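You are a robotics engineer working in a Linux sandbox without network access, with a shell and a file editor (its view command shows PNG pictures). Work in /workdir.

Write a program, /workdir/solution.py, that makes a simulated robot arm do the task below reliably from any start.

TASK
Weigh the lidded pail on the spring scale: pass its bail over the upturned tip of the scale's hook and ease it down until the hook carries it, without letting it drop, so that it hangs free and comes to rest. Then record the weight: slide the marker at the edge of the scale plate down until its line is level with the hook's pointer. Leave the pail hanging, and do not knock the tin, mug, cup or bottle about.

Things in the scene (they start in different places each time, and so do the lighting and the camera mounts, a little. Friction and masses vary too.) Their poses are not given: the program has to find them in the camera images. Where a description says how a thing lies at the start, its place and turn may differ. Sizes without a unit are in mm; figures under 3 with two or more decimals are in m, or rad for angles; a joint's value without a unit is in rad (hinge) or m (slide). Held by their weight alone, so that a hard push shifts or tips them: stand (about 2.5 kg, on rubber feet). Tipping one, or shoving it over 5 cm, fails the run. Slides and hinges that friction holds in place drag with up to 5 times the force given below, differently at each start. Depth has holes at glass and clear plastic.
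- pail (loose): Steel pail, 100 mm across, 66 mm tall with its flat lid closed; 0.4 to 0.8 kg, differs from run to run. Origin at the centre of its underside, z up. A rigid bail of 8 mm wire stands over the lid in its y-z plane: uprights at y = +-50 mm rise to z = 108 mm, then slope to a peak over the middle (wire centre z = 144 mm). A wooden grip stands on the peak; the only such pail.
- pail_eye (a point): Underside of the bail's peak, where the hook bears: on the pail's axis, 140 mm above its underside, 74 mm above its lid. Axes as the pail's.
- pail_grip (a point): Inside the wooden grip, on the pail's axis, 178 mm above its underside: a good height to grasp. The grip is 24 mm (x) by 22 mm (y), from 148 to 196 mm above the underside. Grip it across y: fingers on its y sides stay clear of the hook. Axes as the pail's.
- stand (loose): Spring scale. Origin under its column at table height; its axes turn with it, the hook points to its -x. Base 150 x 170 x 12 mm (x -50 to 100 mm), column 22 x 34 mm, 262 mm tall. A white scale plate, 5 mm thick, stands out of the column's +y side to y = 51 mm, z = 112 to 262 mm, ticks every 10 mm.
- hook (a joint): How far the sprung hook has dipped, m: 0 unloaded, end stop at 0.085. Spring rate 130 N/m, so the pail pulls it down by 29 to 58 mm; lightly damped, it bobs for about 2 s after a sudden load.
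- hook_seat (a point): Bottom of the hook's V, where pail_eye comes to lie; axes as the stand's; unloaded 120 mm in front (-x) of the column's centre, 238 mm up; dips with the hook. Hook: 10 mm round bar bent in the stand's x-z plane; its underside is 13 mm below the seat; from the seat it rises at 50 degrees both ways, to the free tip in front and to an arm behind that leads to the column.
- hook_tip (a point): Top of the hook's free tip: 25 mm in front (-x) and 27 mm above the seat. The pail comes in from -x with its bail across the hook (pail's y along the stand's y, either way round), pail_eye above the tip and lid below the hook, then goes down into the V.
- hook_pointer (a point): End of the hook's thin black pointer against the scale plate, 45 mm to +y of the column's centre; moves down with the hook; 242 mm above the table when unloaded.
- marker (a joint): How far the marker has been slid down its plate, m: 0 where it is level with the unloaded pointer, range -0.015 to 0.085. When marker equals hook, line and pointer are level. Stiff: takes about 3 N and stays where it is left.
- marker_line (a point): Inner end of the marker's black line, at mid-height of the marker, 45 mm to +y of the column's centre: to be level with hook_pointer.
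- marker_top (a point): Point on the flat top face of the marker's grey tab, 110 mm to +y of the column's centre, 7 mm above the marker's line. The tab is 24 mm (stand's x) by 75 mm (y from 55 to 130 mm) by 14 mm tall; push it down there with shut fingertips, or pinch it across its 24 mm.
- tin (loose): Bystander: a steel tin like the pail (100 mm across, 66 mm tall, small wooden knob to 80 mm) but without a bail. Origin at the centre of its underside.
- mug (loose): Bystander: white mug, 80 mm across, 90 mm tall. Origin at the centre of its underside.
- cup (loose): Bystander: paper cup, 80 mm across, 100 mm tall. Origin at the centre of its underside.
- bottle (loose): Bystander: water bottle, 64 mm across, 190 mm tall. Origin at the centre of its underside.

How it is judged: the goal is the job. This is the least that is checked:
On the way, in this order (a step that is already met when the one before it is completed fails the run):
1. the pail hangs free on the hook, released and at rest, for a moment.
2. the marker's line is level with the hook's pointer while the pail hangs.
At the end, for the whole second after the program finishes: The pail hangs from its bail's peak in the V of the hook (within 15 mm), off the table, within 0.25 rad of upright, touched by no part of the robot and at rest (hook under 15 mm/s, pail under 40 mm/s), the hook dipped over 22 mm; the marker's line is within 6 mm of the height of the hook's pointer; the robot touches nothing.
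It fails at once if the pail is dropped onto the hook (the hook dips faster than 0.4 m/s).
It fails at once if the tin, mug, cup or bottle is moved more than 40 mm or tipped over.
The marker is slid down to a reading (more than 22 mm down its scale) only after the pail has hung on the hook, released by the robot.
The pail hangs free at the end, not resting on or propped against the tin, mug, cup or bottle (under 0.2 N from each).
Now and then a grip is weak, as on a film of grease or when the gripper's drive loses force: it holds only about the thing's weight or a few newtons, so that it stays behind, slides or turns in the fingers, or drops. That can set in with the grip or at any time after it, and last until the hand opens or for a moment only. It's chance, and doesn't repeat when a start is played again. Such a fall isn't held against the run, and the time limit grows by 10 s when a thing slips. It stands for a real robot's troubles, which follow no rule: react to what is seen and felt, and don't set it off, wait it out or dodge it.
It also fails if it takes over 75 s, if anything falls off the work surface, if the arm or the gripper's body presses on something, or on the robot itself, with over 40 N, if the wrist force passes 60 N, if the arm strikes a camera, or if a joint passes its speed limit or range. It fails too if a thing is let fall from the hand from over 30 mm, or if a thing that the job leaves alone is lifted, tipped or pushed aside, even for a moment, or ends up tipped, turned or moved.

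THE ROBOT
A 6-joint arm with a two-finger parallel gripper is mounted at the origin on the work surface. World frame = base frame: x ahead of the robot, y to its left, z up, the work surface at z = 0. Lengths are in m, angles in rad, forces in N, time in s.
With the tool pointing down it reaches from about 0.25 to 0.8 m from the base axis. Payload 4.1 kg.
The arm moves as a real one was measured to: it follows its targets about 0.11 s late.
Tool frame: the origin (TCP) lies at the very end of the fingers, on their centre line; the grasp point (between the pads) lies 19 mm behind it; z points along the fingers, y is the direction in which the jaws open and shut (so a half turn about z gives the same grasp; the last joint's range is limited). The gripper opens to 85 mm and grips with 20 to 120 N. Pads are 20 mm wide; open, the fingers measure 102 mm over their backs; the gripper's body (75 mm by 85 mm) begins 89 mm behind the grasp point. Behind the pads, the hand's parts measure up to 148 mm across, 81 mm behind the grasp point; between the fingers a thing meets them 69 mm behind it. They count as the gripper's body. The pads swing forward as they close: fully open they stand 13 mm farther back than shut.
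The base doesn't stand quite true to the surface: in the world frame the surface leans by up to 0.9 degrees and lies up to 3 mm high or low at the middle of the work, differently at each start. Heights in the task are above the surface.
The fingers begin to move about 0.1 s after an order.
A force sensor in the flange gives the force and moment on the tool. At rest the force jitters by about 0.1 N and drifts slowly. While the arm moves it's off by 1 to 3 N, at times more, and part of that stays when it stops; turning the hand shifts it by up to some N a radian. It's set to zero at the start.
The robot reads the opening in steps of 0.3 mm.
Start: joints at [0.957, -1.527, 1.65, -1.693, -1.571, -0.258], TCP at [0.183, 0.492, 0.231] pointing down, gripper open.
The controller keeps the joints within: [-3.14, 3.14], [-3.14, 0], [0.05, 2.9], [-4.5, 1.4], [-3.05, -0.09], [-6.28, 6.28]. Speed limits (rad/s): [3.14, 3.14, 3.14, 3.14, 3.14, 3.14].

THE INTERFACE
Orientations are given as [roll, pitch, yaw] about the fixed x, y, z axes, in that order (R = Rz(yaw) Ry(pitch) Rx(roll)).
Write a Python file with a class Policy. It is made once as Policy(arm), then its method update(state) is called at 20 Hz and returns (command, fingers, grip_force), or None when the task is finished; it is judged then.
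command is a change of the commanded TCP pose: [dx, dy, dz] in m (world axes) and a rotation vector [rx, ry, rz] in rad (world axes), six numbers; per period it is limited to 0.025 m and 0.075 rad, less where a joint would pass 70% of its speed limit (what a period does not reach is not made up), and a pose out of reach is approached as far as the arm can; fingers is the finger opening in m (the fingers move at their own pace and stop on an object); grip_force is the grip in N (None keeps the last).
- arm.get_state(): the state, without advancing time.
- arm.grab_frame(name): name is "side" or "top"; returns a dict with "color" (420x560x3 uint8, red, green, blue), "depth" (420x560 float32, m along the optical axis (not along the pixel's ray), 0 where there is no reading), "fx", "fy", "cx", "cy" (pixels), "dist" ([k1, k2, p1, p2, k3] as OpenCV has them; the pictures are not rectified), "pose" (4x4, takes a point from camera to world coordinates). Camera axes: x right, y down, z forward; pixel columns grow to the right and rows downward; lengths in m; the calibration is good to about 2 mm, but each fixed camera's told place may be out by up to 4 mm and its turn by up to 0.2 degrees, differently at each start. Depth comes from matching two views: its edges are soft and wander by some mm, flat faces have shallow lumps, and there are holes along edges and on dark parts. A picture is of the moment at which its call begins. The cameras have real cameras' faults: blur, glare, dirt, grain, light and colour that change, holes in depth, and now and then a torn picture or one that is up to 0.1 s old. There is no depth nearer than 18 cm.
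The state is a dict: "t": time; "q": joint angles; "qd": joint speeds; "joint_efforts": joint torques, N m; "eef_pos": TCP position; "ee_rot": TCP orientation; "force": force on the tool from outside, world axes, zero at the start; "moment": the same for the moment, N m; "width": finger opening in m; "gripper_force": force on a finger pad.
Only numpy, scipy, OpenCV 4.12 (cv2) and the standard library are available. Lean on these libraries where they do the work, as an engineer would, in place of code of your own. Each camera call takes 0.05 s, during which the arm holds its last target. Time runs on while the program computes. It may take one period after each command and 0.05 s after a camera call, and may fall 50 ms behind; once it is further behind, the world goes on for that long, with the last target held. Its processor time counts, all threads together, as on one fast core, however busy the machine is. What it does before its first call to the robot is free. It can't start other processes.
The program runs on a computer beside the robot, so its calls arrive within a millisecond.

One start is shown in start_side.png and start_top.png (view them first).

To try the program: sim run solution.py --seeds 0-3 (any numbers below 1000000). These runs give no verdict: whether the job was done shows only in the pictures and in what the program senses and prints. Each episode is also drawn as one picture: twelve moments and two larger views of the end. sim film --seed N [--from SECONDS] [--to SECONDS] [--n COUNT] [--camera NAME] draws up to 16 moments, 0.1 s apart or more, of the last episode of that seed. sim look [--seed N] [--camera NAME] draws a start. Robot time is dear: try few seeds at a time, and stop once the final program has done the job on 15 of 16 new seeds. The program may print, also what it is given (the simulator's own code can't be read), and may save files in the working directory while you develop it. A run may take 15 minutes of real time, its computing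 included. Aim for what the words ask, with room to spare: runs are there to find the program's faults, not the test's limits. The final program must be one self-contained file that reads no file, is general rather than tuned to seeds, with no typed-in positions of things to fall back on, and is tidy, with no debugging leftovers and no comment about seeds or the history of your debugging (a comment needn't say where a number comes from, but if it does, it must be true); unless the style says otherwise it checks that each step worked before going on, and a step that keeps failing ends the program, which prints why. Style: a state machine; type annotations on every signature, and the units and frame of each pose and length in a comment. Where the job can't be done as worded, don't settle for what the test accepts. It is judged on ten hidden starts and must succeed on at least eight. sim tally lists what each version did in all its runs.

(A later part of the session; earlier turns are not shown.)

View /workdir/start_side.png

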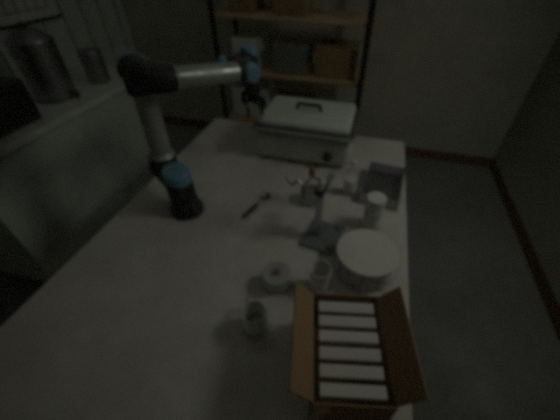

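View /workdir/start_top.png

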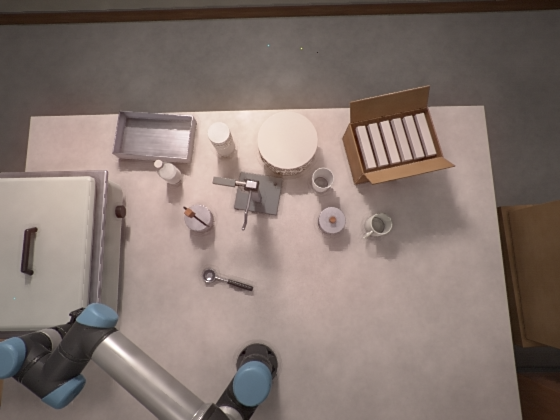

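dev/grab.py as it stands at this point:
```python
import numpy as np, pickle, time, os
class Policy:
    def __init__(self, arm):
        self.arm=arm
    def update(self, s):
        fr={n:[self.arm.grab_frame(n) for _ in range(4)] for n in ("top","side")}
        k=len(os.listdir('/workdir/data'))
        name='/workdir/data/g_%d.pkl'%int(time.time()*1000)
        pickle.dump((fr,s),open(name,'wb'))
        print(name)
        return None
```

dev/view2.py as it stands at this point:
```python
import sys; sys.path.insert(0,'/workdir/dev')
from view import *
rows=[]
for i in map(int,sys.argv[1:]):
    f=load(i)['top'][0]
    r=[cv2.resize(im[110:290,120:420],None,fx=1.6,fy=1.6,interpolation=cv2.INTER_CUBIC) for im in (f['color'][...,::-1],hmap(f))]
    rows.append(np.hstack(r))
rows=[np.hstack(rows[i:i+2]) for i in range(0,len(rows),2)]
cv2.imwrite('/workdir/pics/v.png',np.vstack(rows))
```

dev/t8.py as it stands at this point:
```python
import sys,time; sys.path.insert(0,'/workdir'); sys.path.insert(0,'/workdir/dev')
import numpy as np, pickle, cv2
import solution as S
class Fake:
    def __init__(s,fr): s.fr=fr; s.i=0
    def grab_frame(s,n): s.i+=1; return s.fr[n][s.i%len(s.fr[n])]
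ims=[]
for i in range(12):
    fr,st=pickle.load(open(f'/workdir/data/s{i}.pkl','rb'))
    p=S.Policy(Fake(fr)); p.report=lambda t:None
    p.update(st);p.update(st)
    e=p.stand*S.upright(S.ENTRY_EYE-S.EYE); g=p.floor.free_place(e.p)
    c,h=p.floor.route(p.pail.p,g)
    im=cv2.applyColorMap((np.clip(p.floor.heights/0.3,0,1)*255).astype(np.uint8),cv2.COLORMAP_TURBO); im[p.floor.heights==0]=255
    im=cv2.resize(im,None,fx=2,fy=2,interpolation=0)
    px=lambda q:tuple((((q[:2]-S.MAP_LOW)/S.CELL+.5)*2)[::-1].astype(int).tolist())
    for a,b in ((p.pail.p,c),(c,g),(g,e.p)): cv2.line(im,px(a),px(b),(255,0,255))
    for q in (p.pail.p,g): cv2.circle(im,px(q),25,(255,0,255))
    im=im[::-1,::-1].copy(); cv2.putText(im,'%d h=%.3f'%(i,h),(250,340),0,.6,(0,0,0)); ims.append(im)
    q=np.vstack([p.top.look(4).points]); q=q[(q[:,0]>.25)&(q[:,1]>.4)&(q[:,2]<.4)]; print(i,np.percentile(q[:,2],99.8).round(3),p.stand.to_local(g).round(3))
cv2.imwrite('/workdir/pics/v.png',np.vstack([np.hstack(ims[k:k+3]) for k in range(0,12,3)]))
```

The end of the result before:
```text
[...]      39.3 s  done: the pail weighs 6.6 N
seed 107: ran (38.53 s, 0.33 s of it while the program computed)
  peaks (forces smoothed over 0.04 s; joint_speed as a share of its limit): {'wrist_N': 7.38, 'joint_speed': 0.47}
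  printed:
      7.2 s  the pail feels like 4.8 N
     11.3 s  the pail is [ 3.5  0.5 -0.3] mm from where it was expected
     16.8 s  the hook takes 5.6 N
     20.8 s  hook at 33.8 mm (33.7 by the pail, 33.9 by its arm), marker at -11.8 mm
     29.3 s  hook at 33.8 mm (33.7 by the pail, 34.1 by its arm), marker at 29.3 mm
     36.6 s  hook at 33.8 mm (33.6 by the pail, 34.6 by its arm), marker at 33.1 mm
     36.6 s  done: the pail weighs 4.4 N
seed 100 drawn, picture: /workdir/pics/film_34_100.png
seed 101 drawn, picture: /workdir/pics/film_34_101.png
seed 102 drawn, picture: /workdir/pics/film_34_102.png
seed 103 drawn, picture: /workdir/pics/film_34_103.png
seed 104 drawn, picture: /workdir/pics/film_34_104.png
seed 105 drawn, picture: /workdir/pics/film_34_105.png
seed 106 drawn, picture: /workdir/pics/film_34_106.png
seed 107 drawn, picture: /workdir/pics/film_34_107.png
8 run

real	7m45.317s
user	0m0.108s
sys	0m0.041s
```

```bash
cd /workdir; cat > dev/mont.py <<'E'
import sys,cv2,numpy as np,glob
T=[]
for s in sys.argv[1:]:
    im=cv2.imread(sorted(glob.glob(f'/workdir/pics/film_*_{s}.png'))[-1])
    a=cv2.resize(im[50:190,90:230],(320,320),interpolation=cv2.INTER_CUBIC)
    b=cv2.resize(im[675+100:675+380,600+180:600+460],(320,320),interpolation=cv2.INTER_CUBIC)
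    c=cv2.resize(im[675+90:675+370,140:420],(320,320),interpolation=cv2.INTER_CUBIC)
    t=np.hstack([a,b,c]); cv2.putText(t,s,(5,20),0,.7,(0,255,255),2); T.append(t)
cv2.imwrite('/workdir/pics/v.png',np.vstack([np.hstack(T[i:i+2]) for i in range(0,len(T),2)]))
E
python3 dev/mont.py 100 101 102 103 104 105 106 107; sim film --seed 101 --from 6 --to 15 --n 12 --camera side
```

View /workdir/pics/v.png

View /workdir/pics/film_34_101.png

```text
picture: /workdir/pics/part_2_101.png
```

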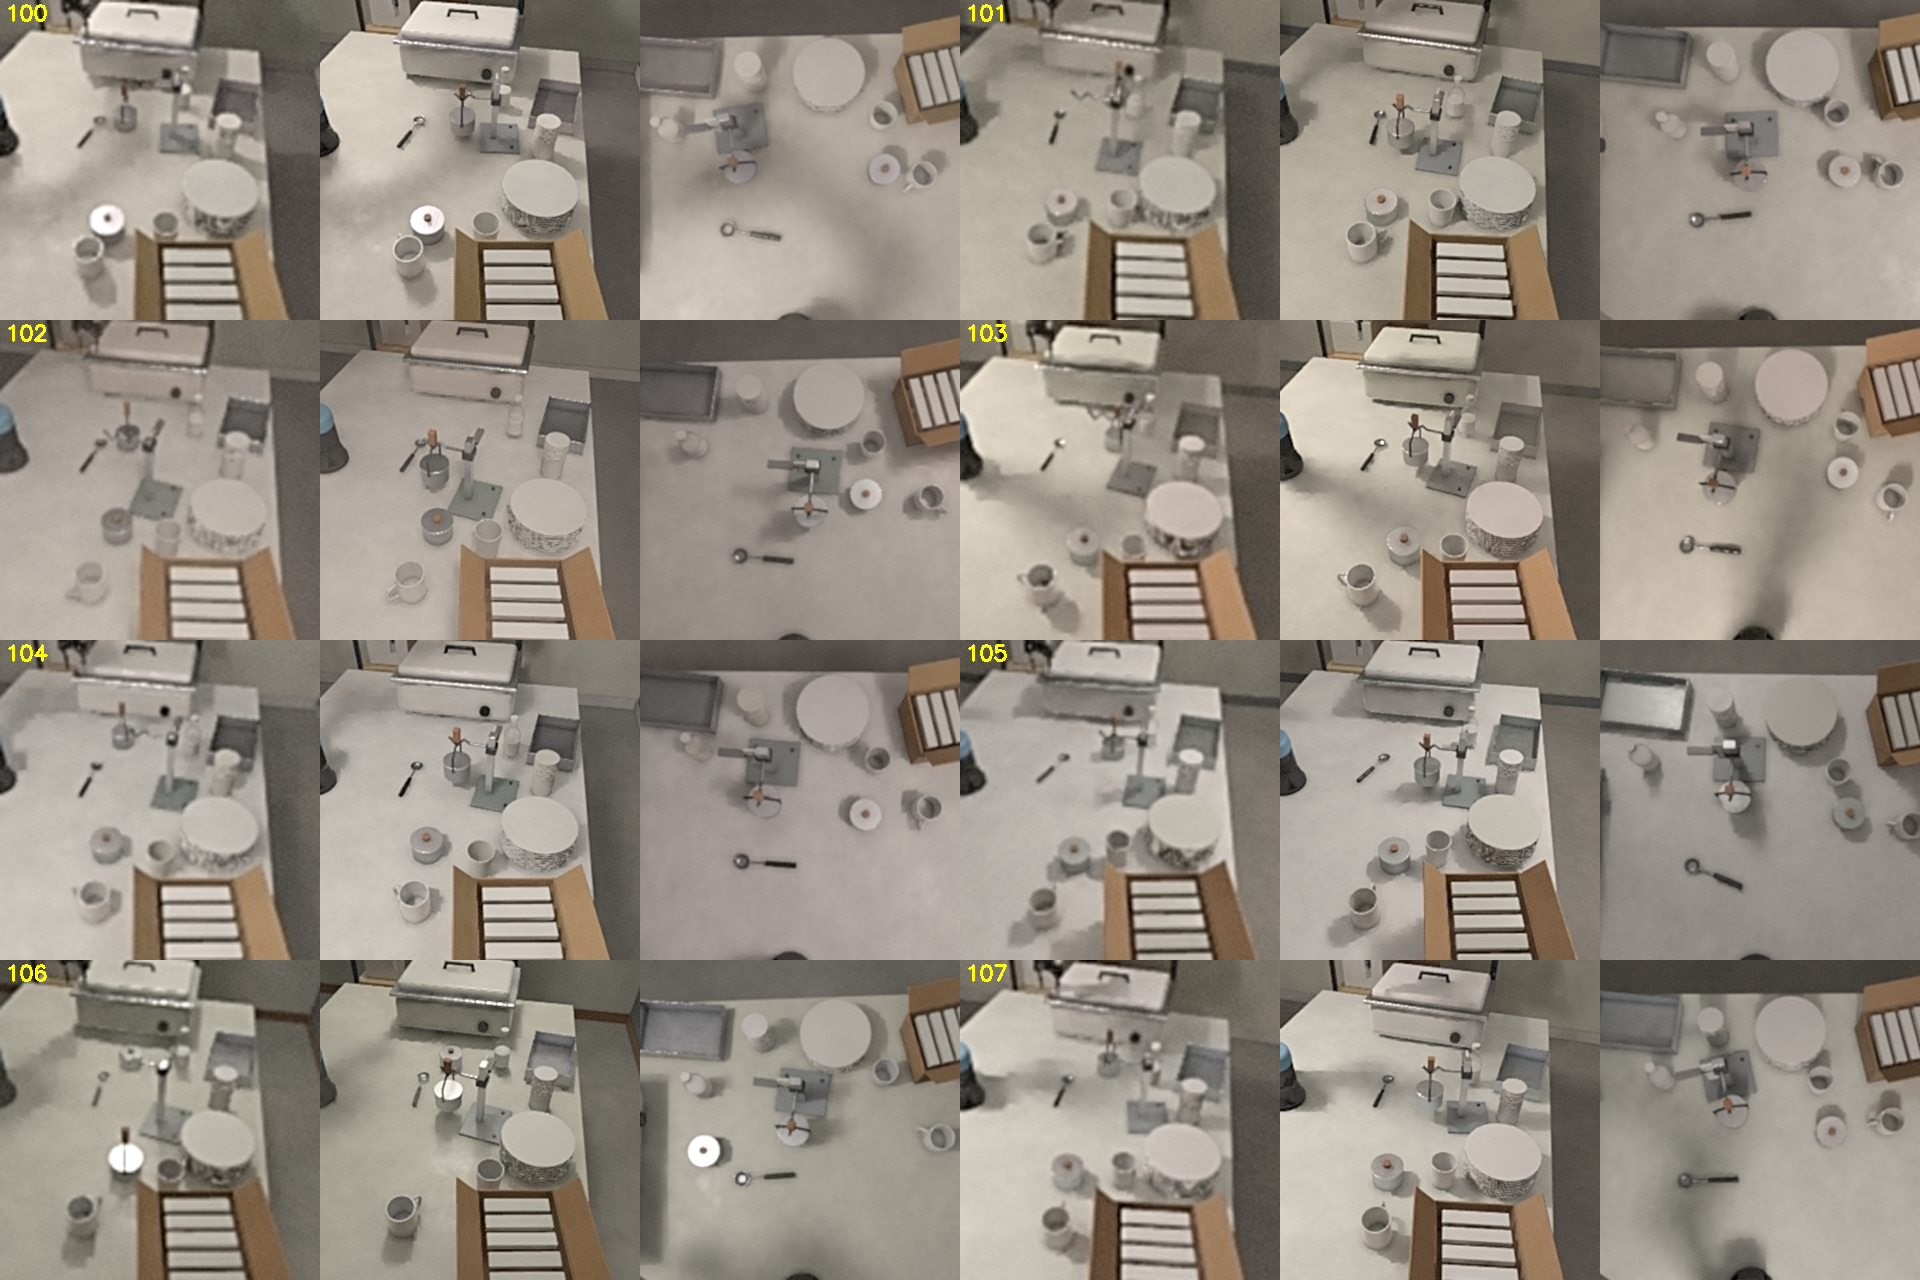

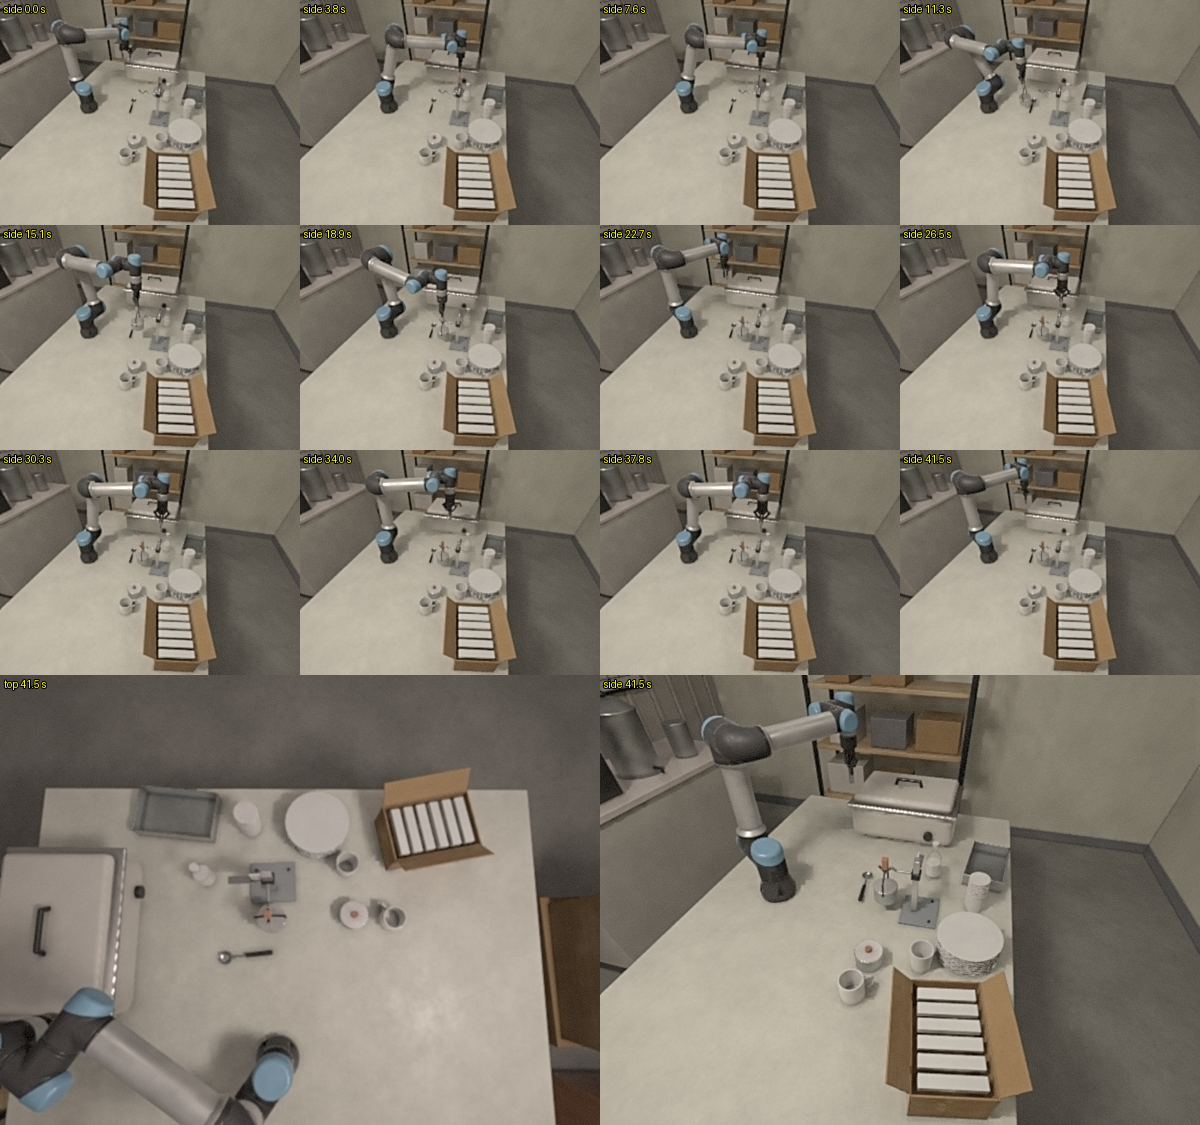

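```bash
cd /workdir; sim run dev/grab.py --seeds 100-101 | grep -o '/workdir/data/.*' > logs/g.txt; i=12; for f in $(cat logs/g.txt); do mv $f data/s$i.pkl; i=$((i+1)); done; sed -i 's/for i in range(12):/for i in (0,1,4,6,7,10,11,12,13):/; s/range(0,12,3)/range(0,9,3)/' dev/t8.py; python3 dev/t8.py
```

View /workdir/pics/v.png

View /workdir/pics/part_2_101.png

```text
0 0.249 [-0.231  0.     0.   ]
1 0.249 [-0.208 -0.059  0.   ]
4 0.249 [-0.231 -0.002  0.   ]
6 0.249 [-0.231 -0.009  0.   ]
7 0.249 [-0.231  0.004  0.   ]
10 0.248 [-0.233 -0.015  0.   ]
11 0.25 [-0.166 -0.083  0.   ]
12 0.249 [-0.231 -0.003  0.   ]
13 0.326 [-0.209 -0.057  0.   ]
```

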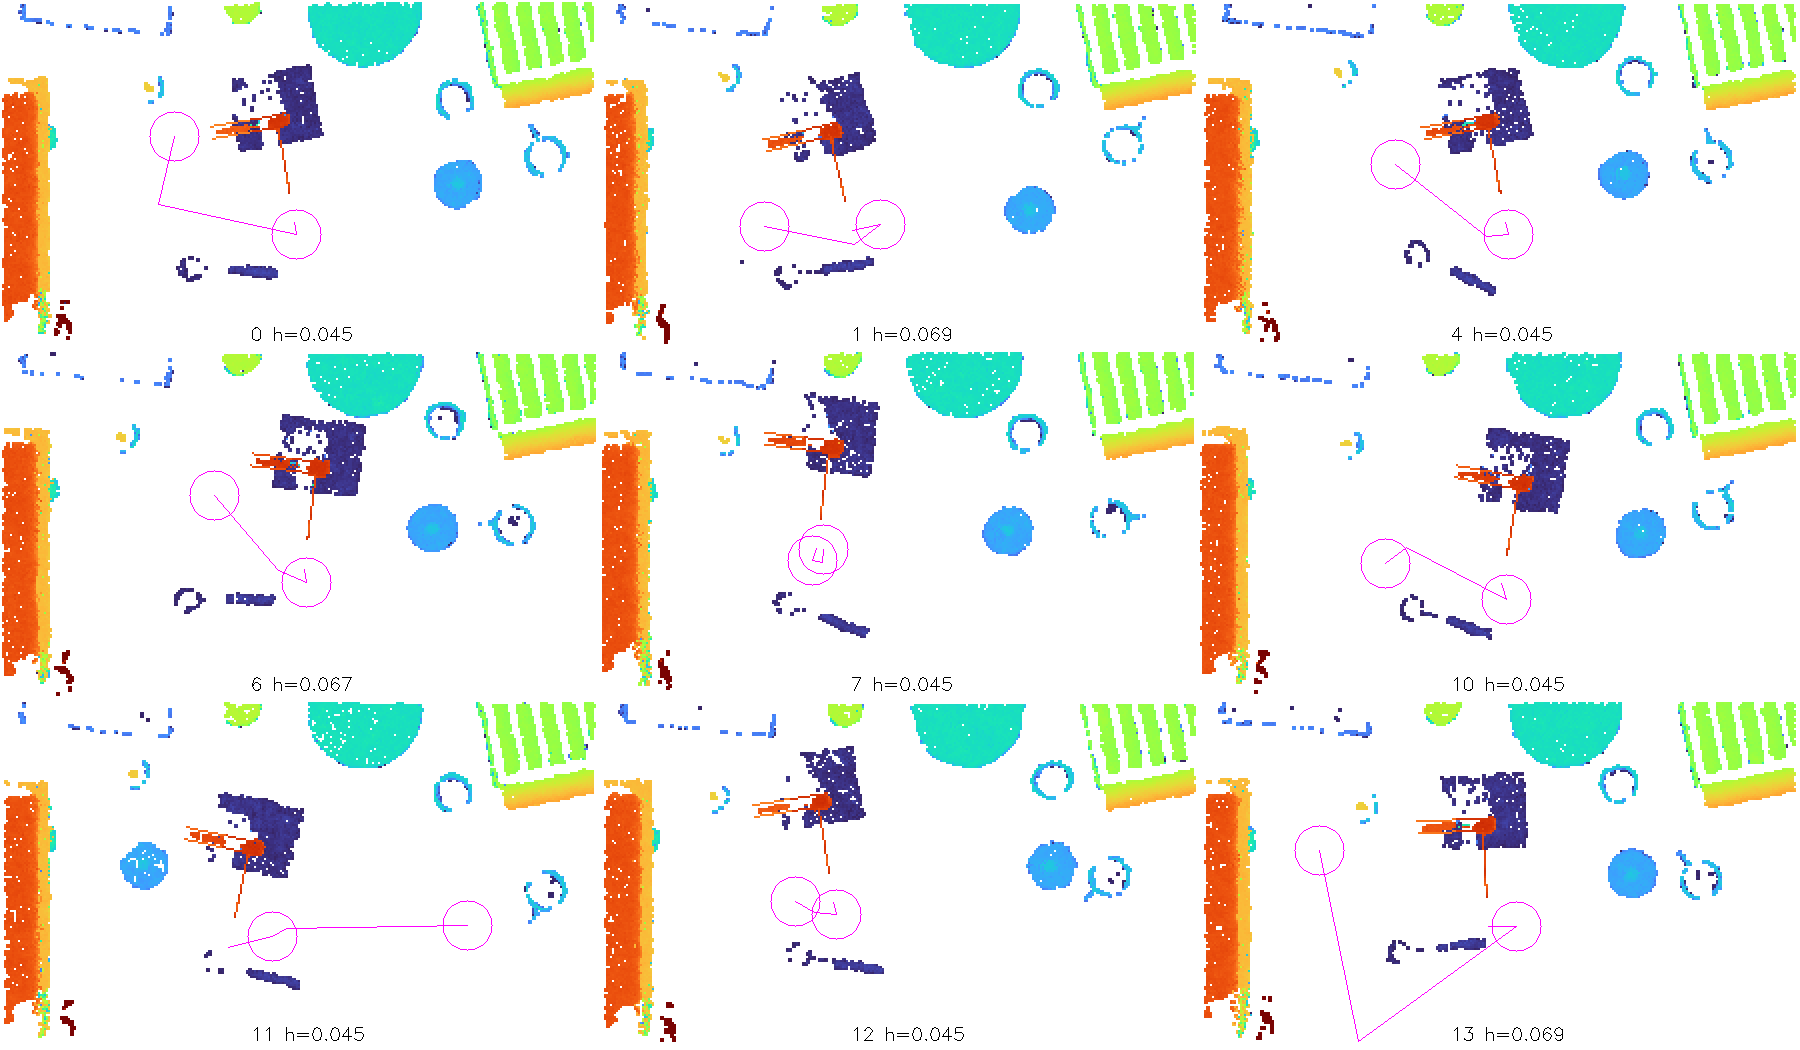

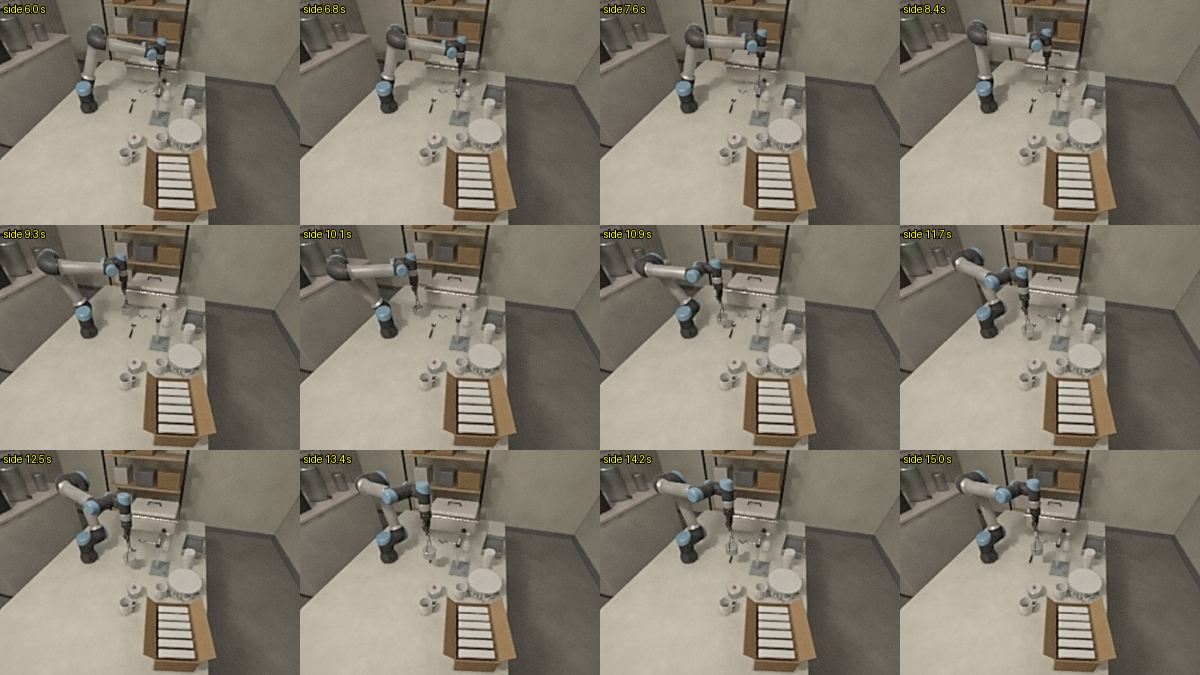

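```bash
cd /workdir; sim run solution.py --seeds 108-115 > logs/b.txt; grep -vE ' s  [A-Z_]+$' logs/b.txt; python3 dev/mont.py 108 109 110 111 112 113 114 115; sim tally
```

View /workdir/pics/v.png

```text
seed 108: ran (44.27 s, 0.47 s of it while the program computed)
  peaks (forces smoothed over 0.04 s; joint_speed as a share of its limit): {'wrist_N': 12.28, 'joint_speed': 0.5}
  printed:
      7.6 s  the pail feels like 6.8 N
     14.7 s  the pail is [ 2.5  0.8 -1.5] mm from where it was expected
     21.3 s  the hook takes 7.7 N
     25.3 s  hook at 51.5 mm (51.7 by the pail, 50.8 by its arm), marker at -6.7 mm
     34.5 s  hook at 51.2 mm (51.6 by the pail, 50.1 by its arm), marker at 39.1 mm
     42.3 s  hook at 51.4 mm (51.9 by the pail, 50.2 by its arm), marker at 52.1 mm
     42.3 s  done: the pail weighs 6.7 N
seed 109: ran (39.46 s, 0.36 s of it while the program computed)
  peaks (forces smoothed over 0.04 s; joint_speed as a share of its limit): {'wrist_N': 7.18, 'joint_speed': 0.49}
  printed:
      7.8 s  the pail feels like 4.9 N
     11.5 s  the pail is [-3.7  3.6 -1.8] mm from where it was expected
     17.4 s  the hook takes 5.3 N
     21.4 s  hook at 38.8 mm (39.2 by the pail, 37.5 by its arm), marker at -13.7 mm
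     30.2 s  hook at 38.7 mm (38.9 by the pail, 38.0 by its arm), marker at 31.0 mm
     37.5 s  hook at 38.8 mm (39.2 by the pail, 37.4 by its arm), marker at 38.4 mm
     37.5 s  done: the pail weighs 5.0 N
seed 110: ran (40.93 s, 0.43 s of it while the program computed)
  peaks (forces smoothed over 0.04 s; joint_speed as a share of its limit): {'wrist_N': 8.3, 'joint_speed': 0.49}
  printed:
      7.8 s  the pail feels like 7.4 N
     11.4 s  the pail is [-1.4  3.3 -1. ] mm from where it was expected
     18.0 s  the hook takes 8.1 N
     22.1 s  hook at 56.0 mm (56.0 by the pail, 56.0 by its arm), marker at -10.4 mm
     31.5 s  hook at 55.5 mm (55.7 by the pail, 54.9 by its arm), marker at 49.2 mm
     38.9 s  hook at 55.8 mm (55.8 by the pail, 55.9 by its arm), marker at 55.1 mm
     38.9 s  done: the pail weighs 7.3 N
seed 111: ran (41.52 s, 0.47 s of it while the program computed)
  peaks (forces smoothed over 0.04 s; joint_speed as a share of its limit): {'wrist_N': 9.88, 'joint_speed': 0.52}
  printed:
      7.0 s  the pail feels like 6.1 N
     12.6 s  the pail is [-1.5 -0.  -0.8] mm from where it was expected
     18.6 s  the hook takes 6.8 N
     22.9 s  hook at 40.9 mm (40.3 by the pail, 42.7 by its arm), marker at 1.6 mm
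     31.7 s  hook at 40.7 mm (40.5 by the pail, 41.5 by its arm), marker at 32.8 mm
     39.6 s  hook at 40.8 mm (40.7 by the pail, 41.3 by its arm), marker at 40.3 mm
     39.6 s  done: the pail weighs 5.3 N
seed 112: ran (43.33 s, 0.33 s of it while the program computed)
  peaks (forces smoothed over 0.04 s; joint_speed as a share of its limit): {'wrist_N': 12.31, 'joint_speed': 0.47}
  printed:
      7.9 s  the pail feels like 6.3 N
     14.8 s  the pail is [-7.1  4.2 -3.3] mm from where it was expected
     21.3 s  the hook takes 6.1 N
     25.1 s  hook at 45.4 mm (45.4 by the pail, 45.6 by its arm), marker at -13.4 mm
     33.9 s  hook at 45.4 mm (45.4 by the pail, 45.5 by its arm), marker at 33.8 mm
     41.4 s  hook at 46.1 mm (46.1 by the pail, 45.9 by its arm), marker at 45.6 mm
     41.4 s  done: the pail weighs 6.0 N
seed 113: ran (41.94 s, 0.29 s of it while the program computed)
  peaks (forces smoothed over 0.04 s; joint_speed as a share of its limit): {'wrist_N': 12.25, 'joint_speed': 0.48}
  printed:
      7.8 s  the pail feels like 8.1 N
     11.5 s  the pail is [-2.3  5.9 -5.4] mm from where it was expected
     18.4 s  the hook takes 9.4 N
     22.5 s  hook at 60.5 mm (60.8 by the pail, 59.8 by its arm), marker at -8.1 mm
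     32.2 s  hook at 60.2 mm (60.5 by the pail, 59.3 by its arm), marker at 51.8 mm
     40.0 s  hook at 60.2 mm (60.3 by the pail, 59.8 by its arm), marker at 60.2 mm
     40.0 s  done: the pail weighs 7.8 N
seed 114: ran (41.02 s, 0.27 s of it while the program computed)
  peaks (forces smoothed over 0.04 s; joint_speed as a share of its limit): {'wrist_N': 11.62, 'joint_speed': 0.51}
  printed:
      7.5 s  the pail feels like 6.7 N
     12.2 s  the pail is [0.9 1.  0.4] mm from where it was expected
     18.3 s  the hook takes 7.4 N
     22.5 s  hook at 50.3 mm (49.9 by the pail, 51.4 by its arm), marker at 6.8 mm
     31.3 s  hook at 50.0 mm (49.9 by the pail, 50.4 by its arm), marker at 38.9 mm
     39.1 s  hook at 49.6 mm (49.6 by the pail, 49.7 by its arm), marker at 49.8 mm
     39.1 s  done: the pail weighs 6.5 N
seed 115: ran (39.24 s, 0.34 s of it while the program computed)
  peaks (forces smoothed over 0.04 s; joint_speed as a share of its limit): {'wrist_N': 9.95, 'joint_speed': 0.47}
  printed:
      6.7 s  the pail feels like 7.5 N
      9.9 s  the pail is [-0.5 -0.9 -2.7] mm from where it was expected
     16.4 s  the hook takes 7.6 N
     20.3 s  hook at 58.8 mm (58.5 by the pail, 59.7 by its arm), marker at 2.5 mm
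     29.5 s  hook at 59.0 mm (58.7 by the pail, 60.0 by its arm), marker at 48.7 mm
     37.3 s  hook at 58.9 mm (58.5 by the pail, 60.2 by its arm), marker at 58.5 mm
     37.3 s  done: the pail weighs 7.7 N
seed 108 drawn, picture: /workdir/pics/film_44_108.png
seed 109 drawn, picture: /workdir/pics/film_44_109.png
seed 110 drawn, picture: /workdir/pics/film_44_110.png
seed 111 drawn, picture: /workdir/pics/film_44_111.png
seed 112 drawn, picture: /workdir/pics/film_44_112.png
seed 113 drawn, picture: /workdir/pics/film_44_113.png
seed 114 drawn, picture: /workdir/pics/film_44_114.png
seed 115 drawn, picture: /workdir/pics/film_44_115.png
8 run
version 1, dev/grab.py: 2 runs, on seeds 0-1; peak wrist force 0 N, highest fall 0 mm, largest shift of a thing to be left alone 0 mm
version 2, dev/grab.py: 12 runs, on seeds 2-11,100-101; peak wrist force 0 N, highest fall 0 mm, largest shift of a thing to be left alone 0 mm
version 3, dev/run.py: 2 runs, on seeds 0-1; peak wrist force 12 N, highest fall 0 mm, largest shift of a thing to be left alone 0 mm
version 4, dev/run.py: 4 runs, on seeds 2-5; peak wrist force 12 N, highest fall 0 mm, largest shift of a thing to be left alone 0 mm
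version 5, dev/run.py: 4 runs, on seeds 6-9; peak wrist force 45 N, highest fall 110 mm, largest shift of a thing to be left alone 0 mm
version 6, dev/run.py: 4 runs, on seeds 6-9; peak wrist force 12 N, highest fall 71 mm, largest shift of a thing to be left alone 0 mm
version 7, solution.py as it stands: 16 runs, on seeds 100-115; peak wrist force 12 N, highest fall 0 mm, largest shift of a thing to be left alone 0 mm
```

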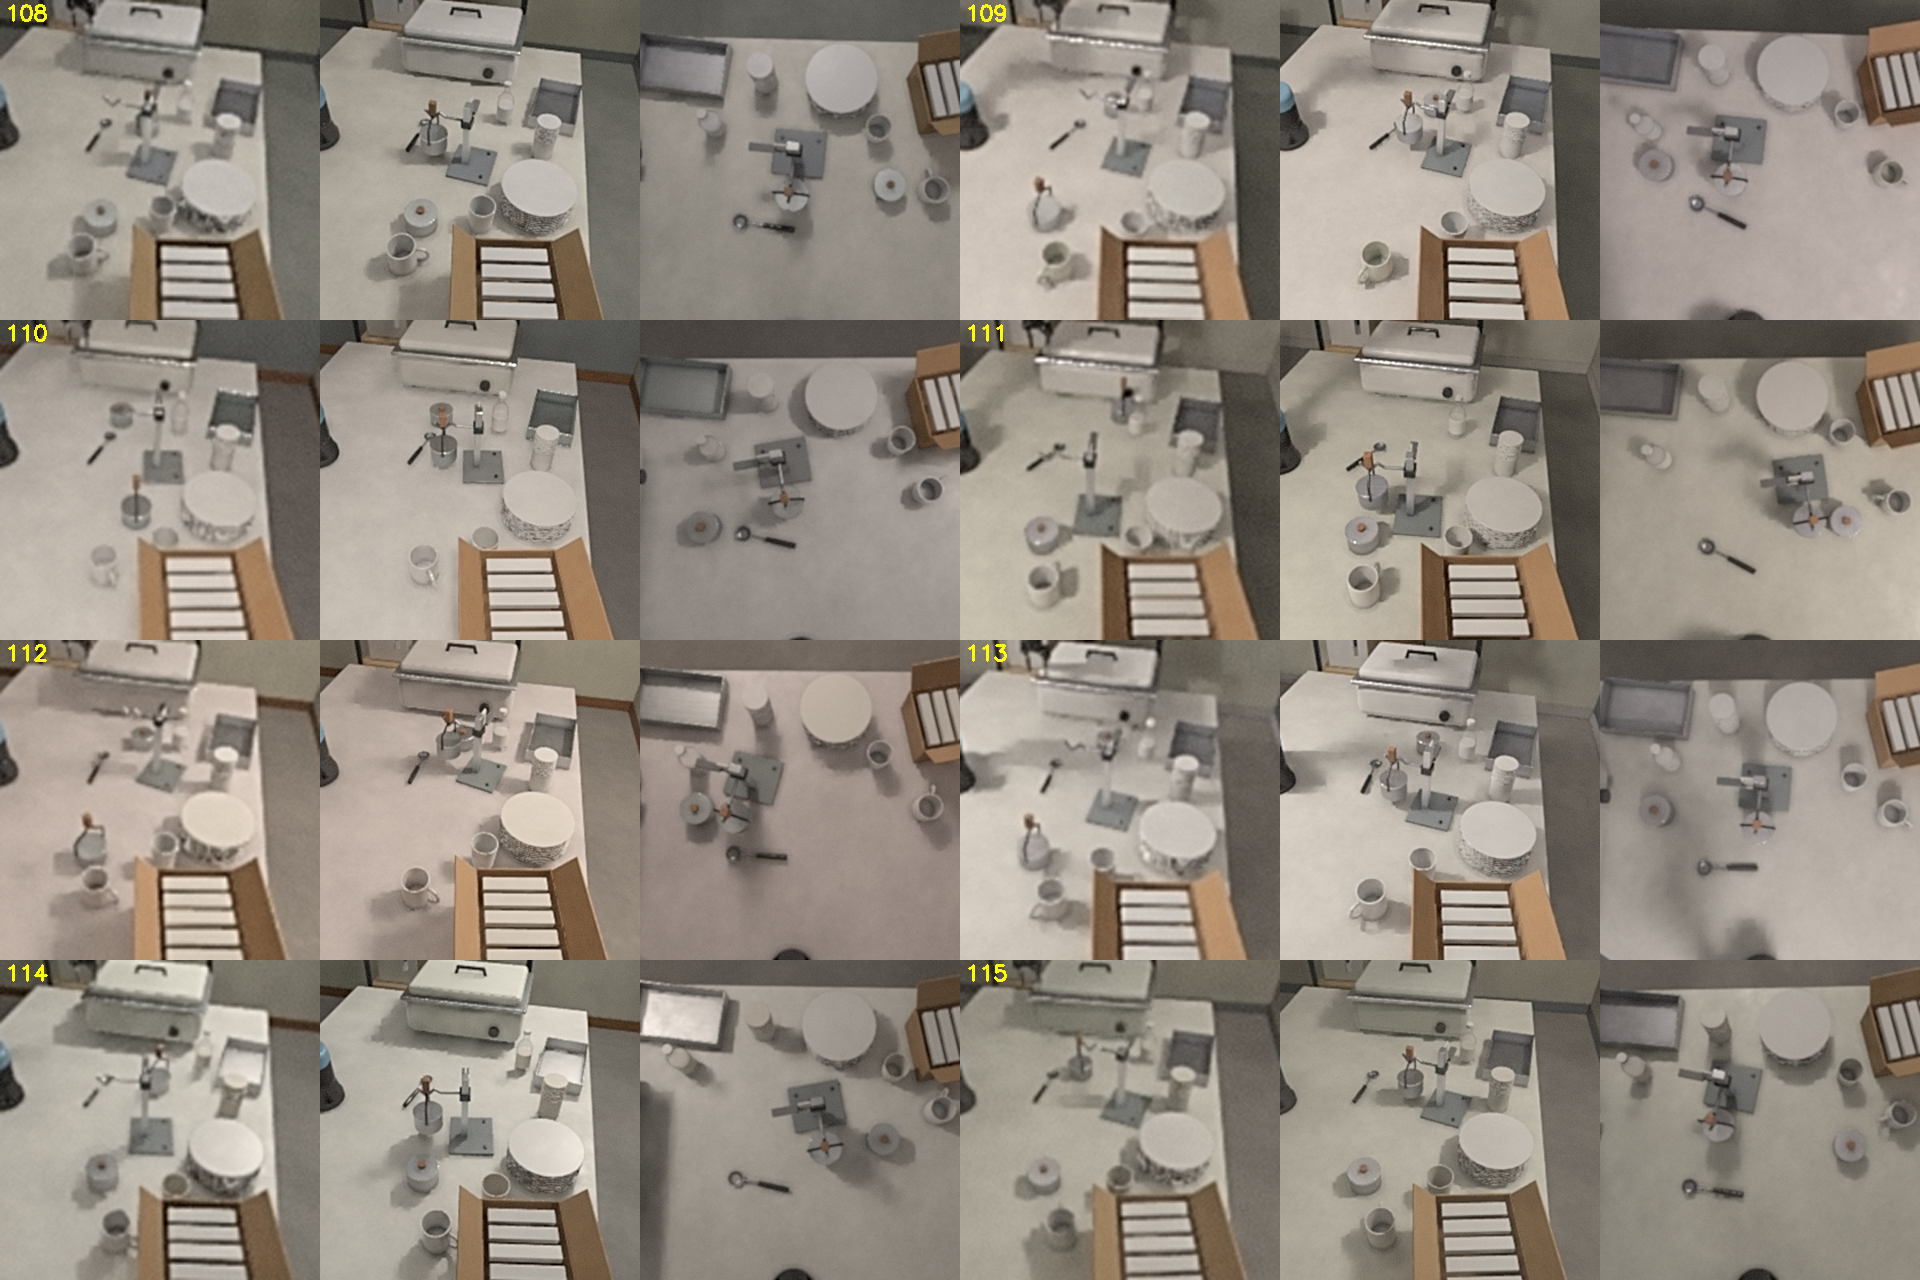

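```bash
cd /workdir; python3 - <<'E'
import ast
t=ast.parse(open('solution.py').read())
print('unannotated:',[f.name for f in ast.walk(t) if isinstance(f,ast.FunctionDef) and (f.returns is None or any(a.annotation is None for a in f.args.args if a.arg!='self'))])
E
grep -niE 'seed|debug|DEV |open\(|pickle' solution.py; grep -c failed logs/a.txt logs/b.txt; rm -rf data logs/*.pkl __pycache__; sim tally | tail -1
```

```text
unannotated: []
logs/a.txt:0
logs/b.txt:0
version 7, solution.py as it stands: 16 runs, on seeds 100-115; peak wrist force 12 N, highest fall 0 mm, largest shift of a thing to be left alone 0 mm
```

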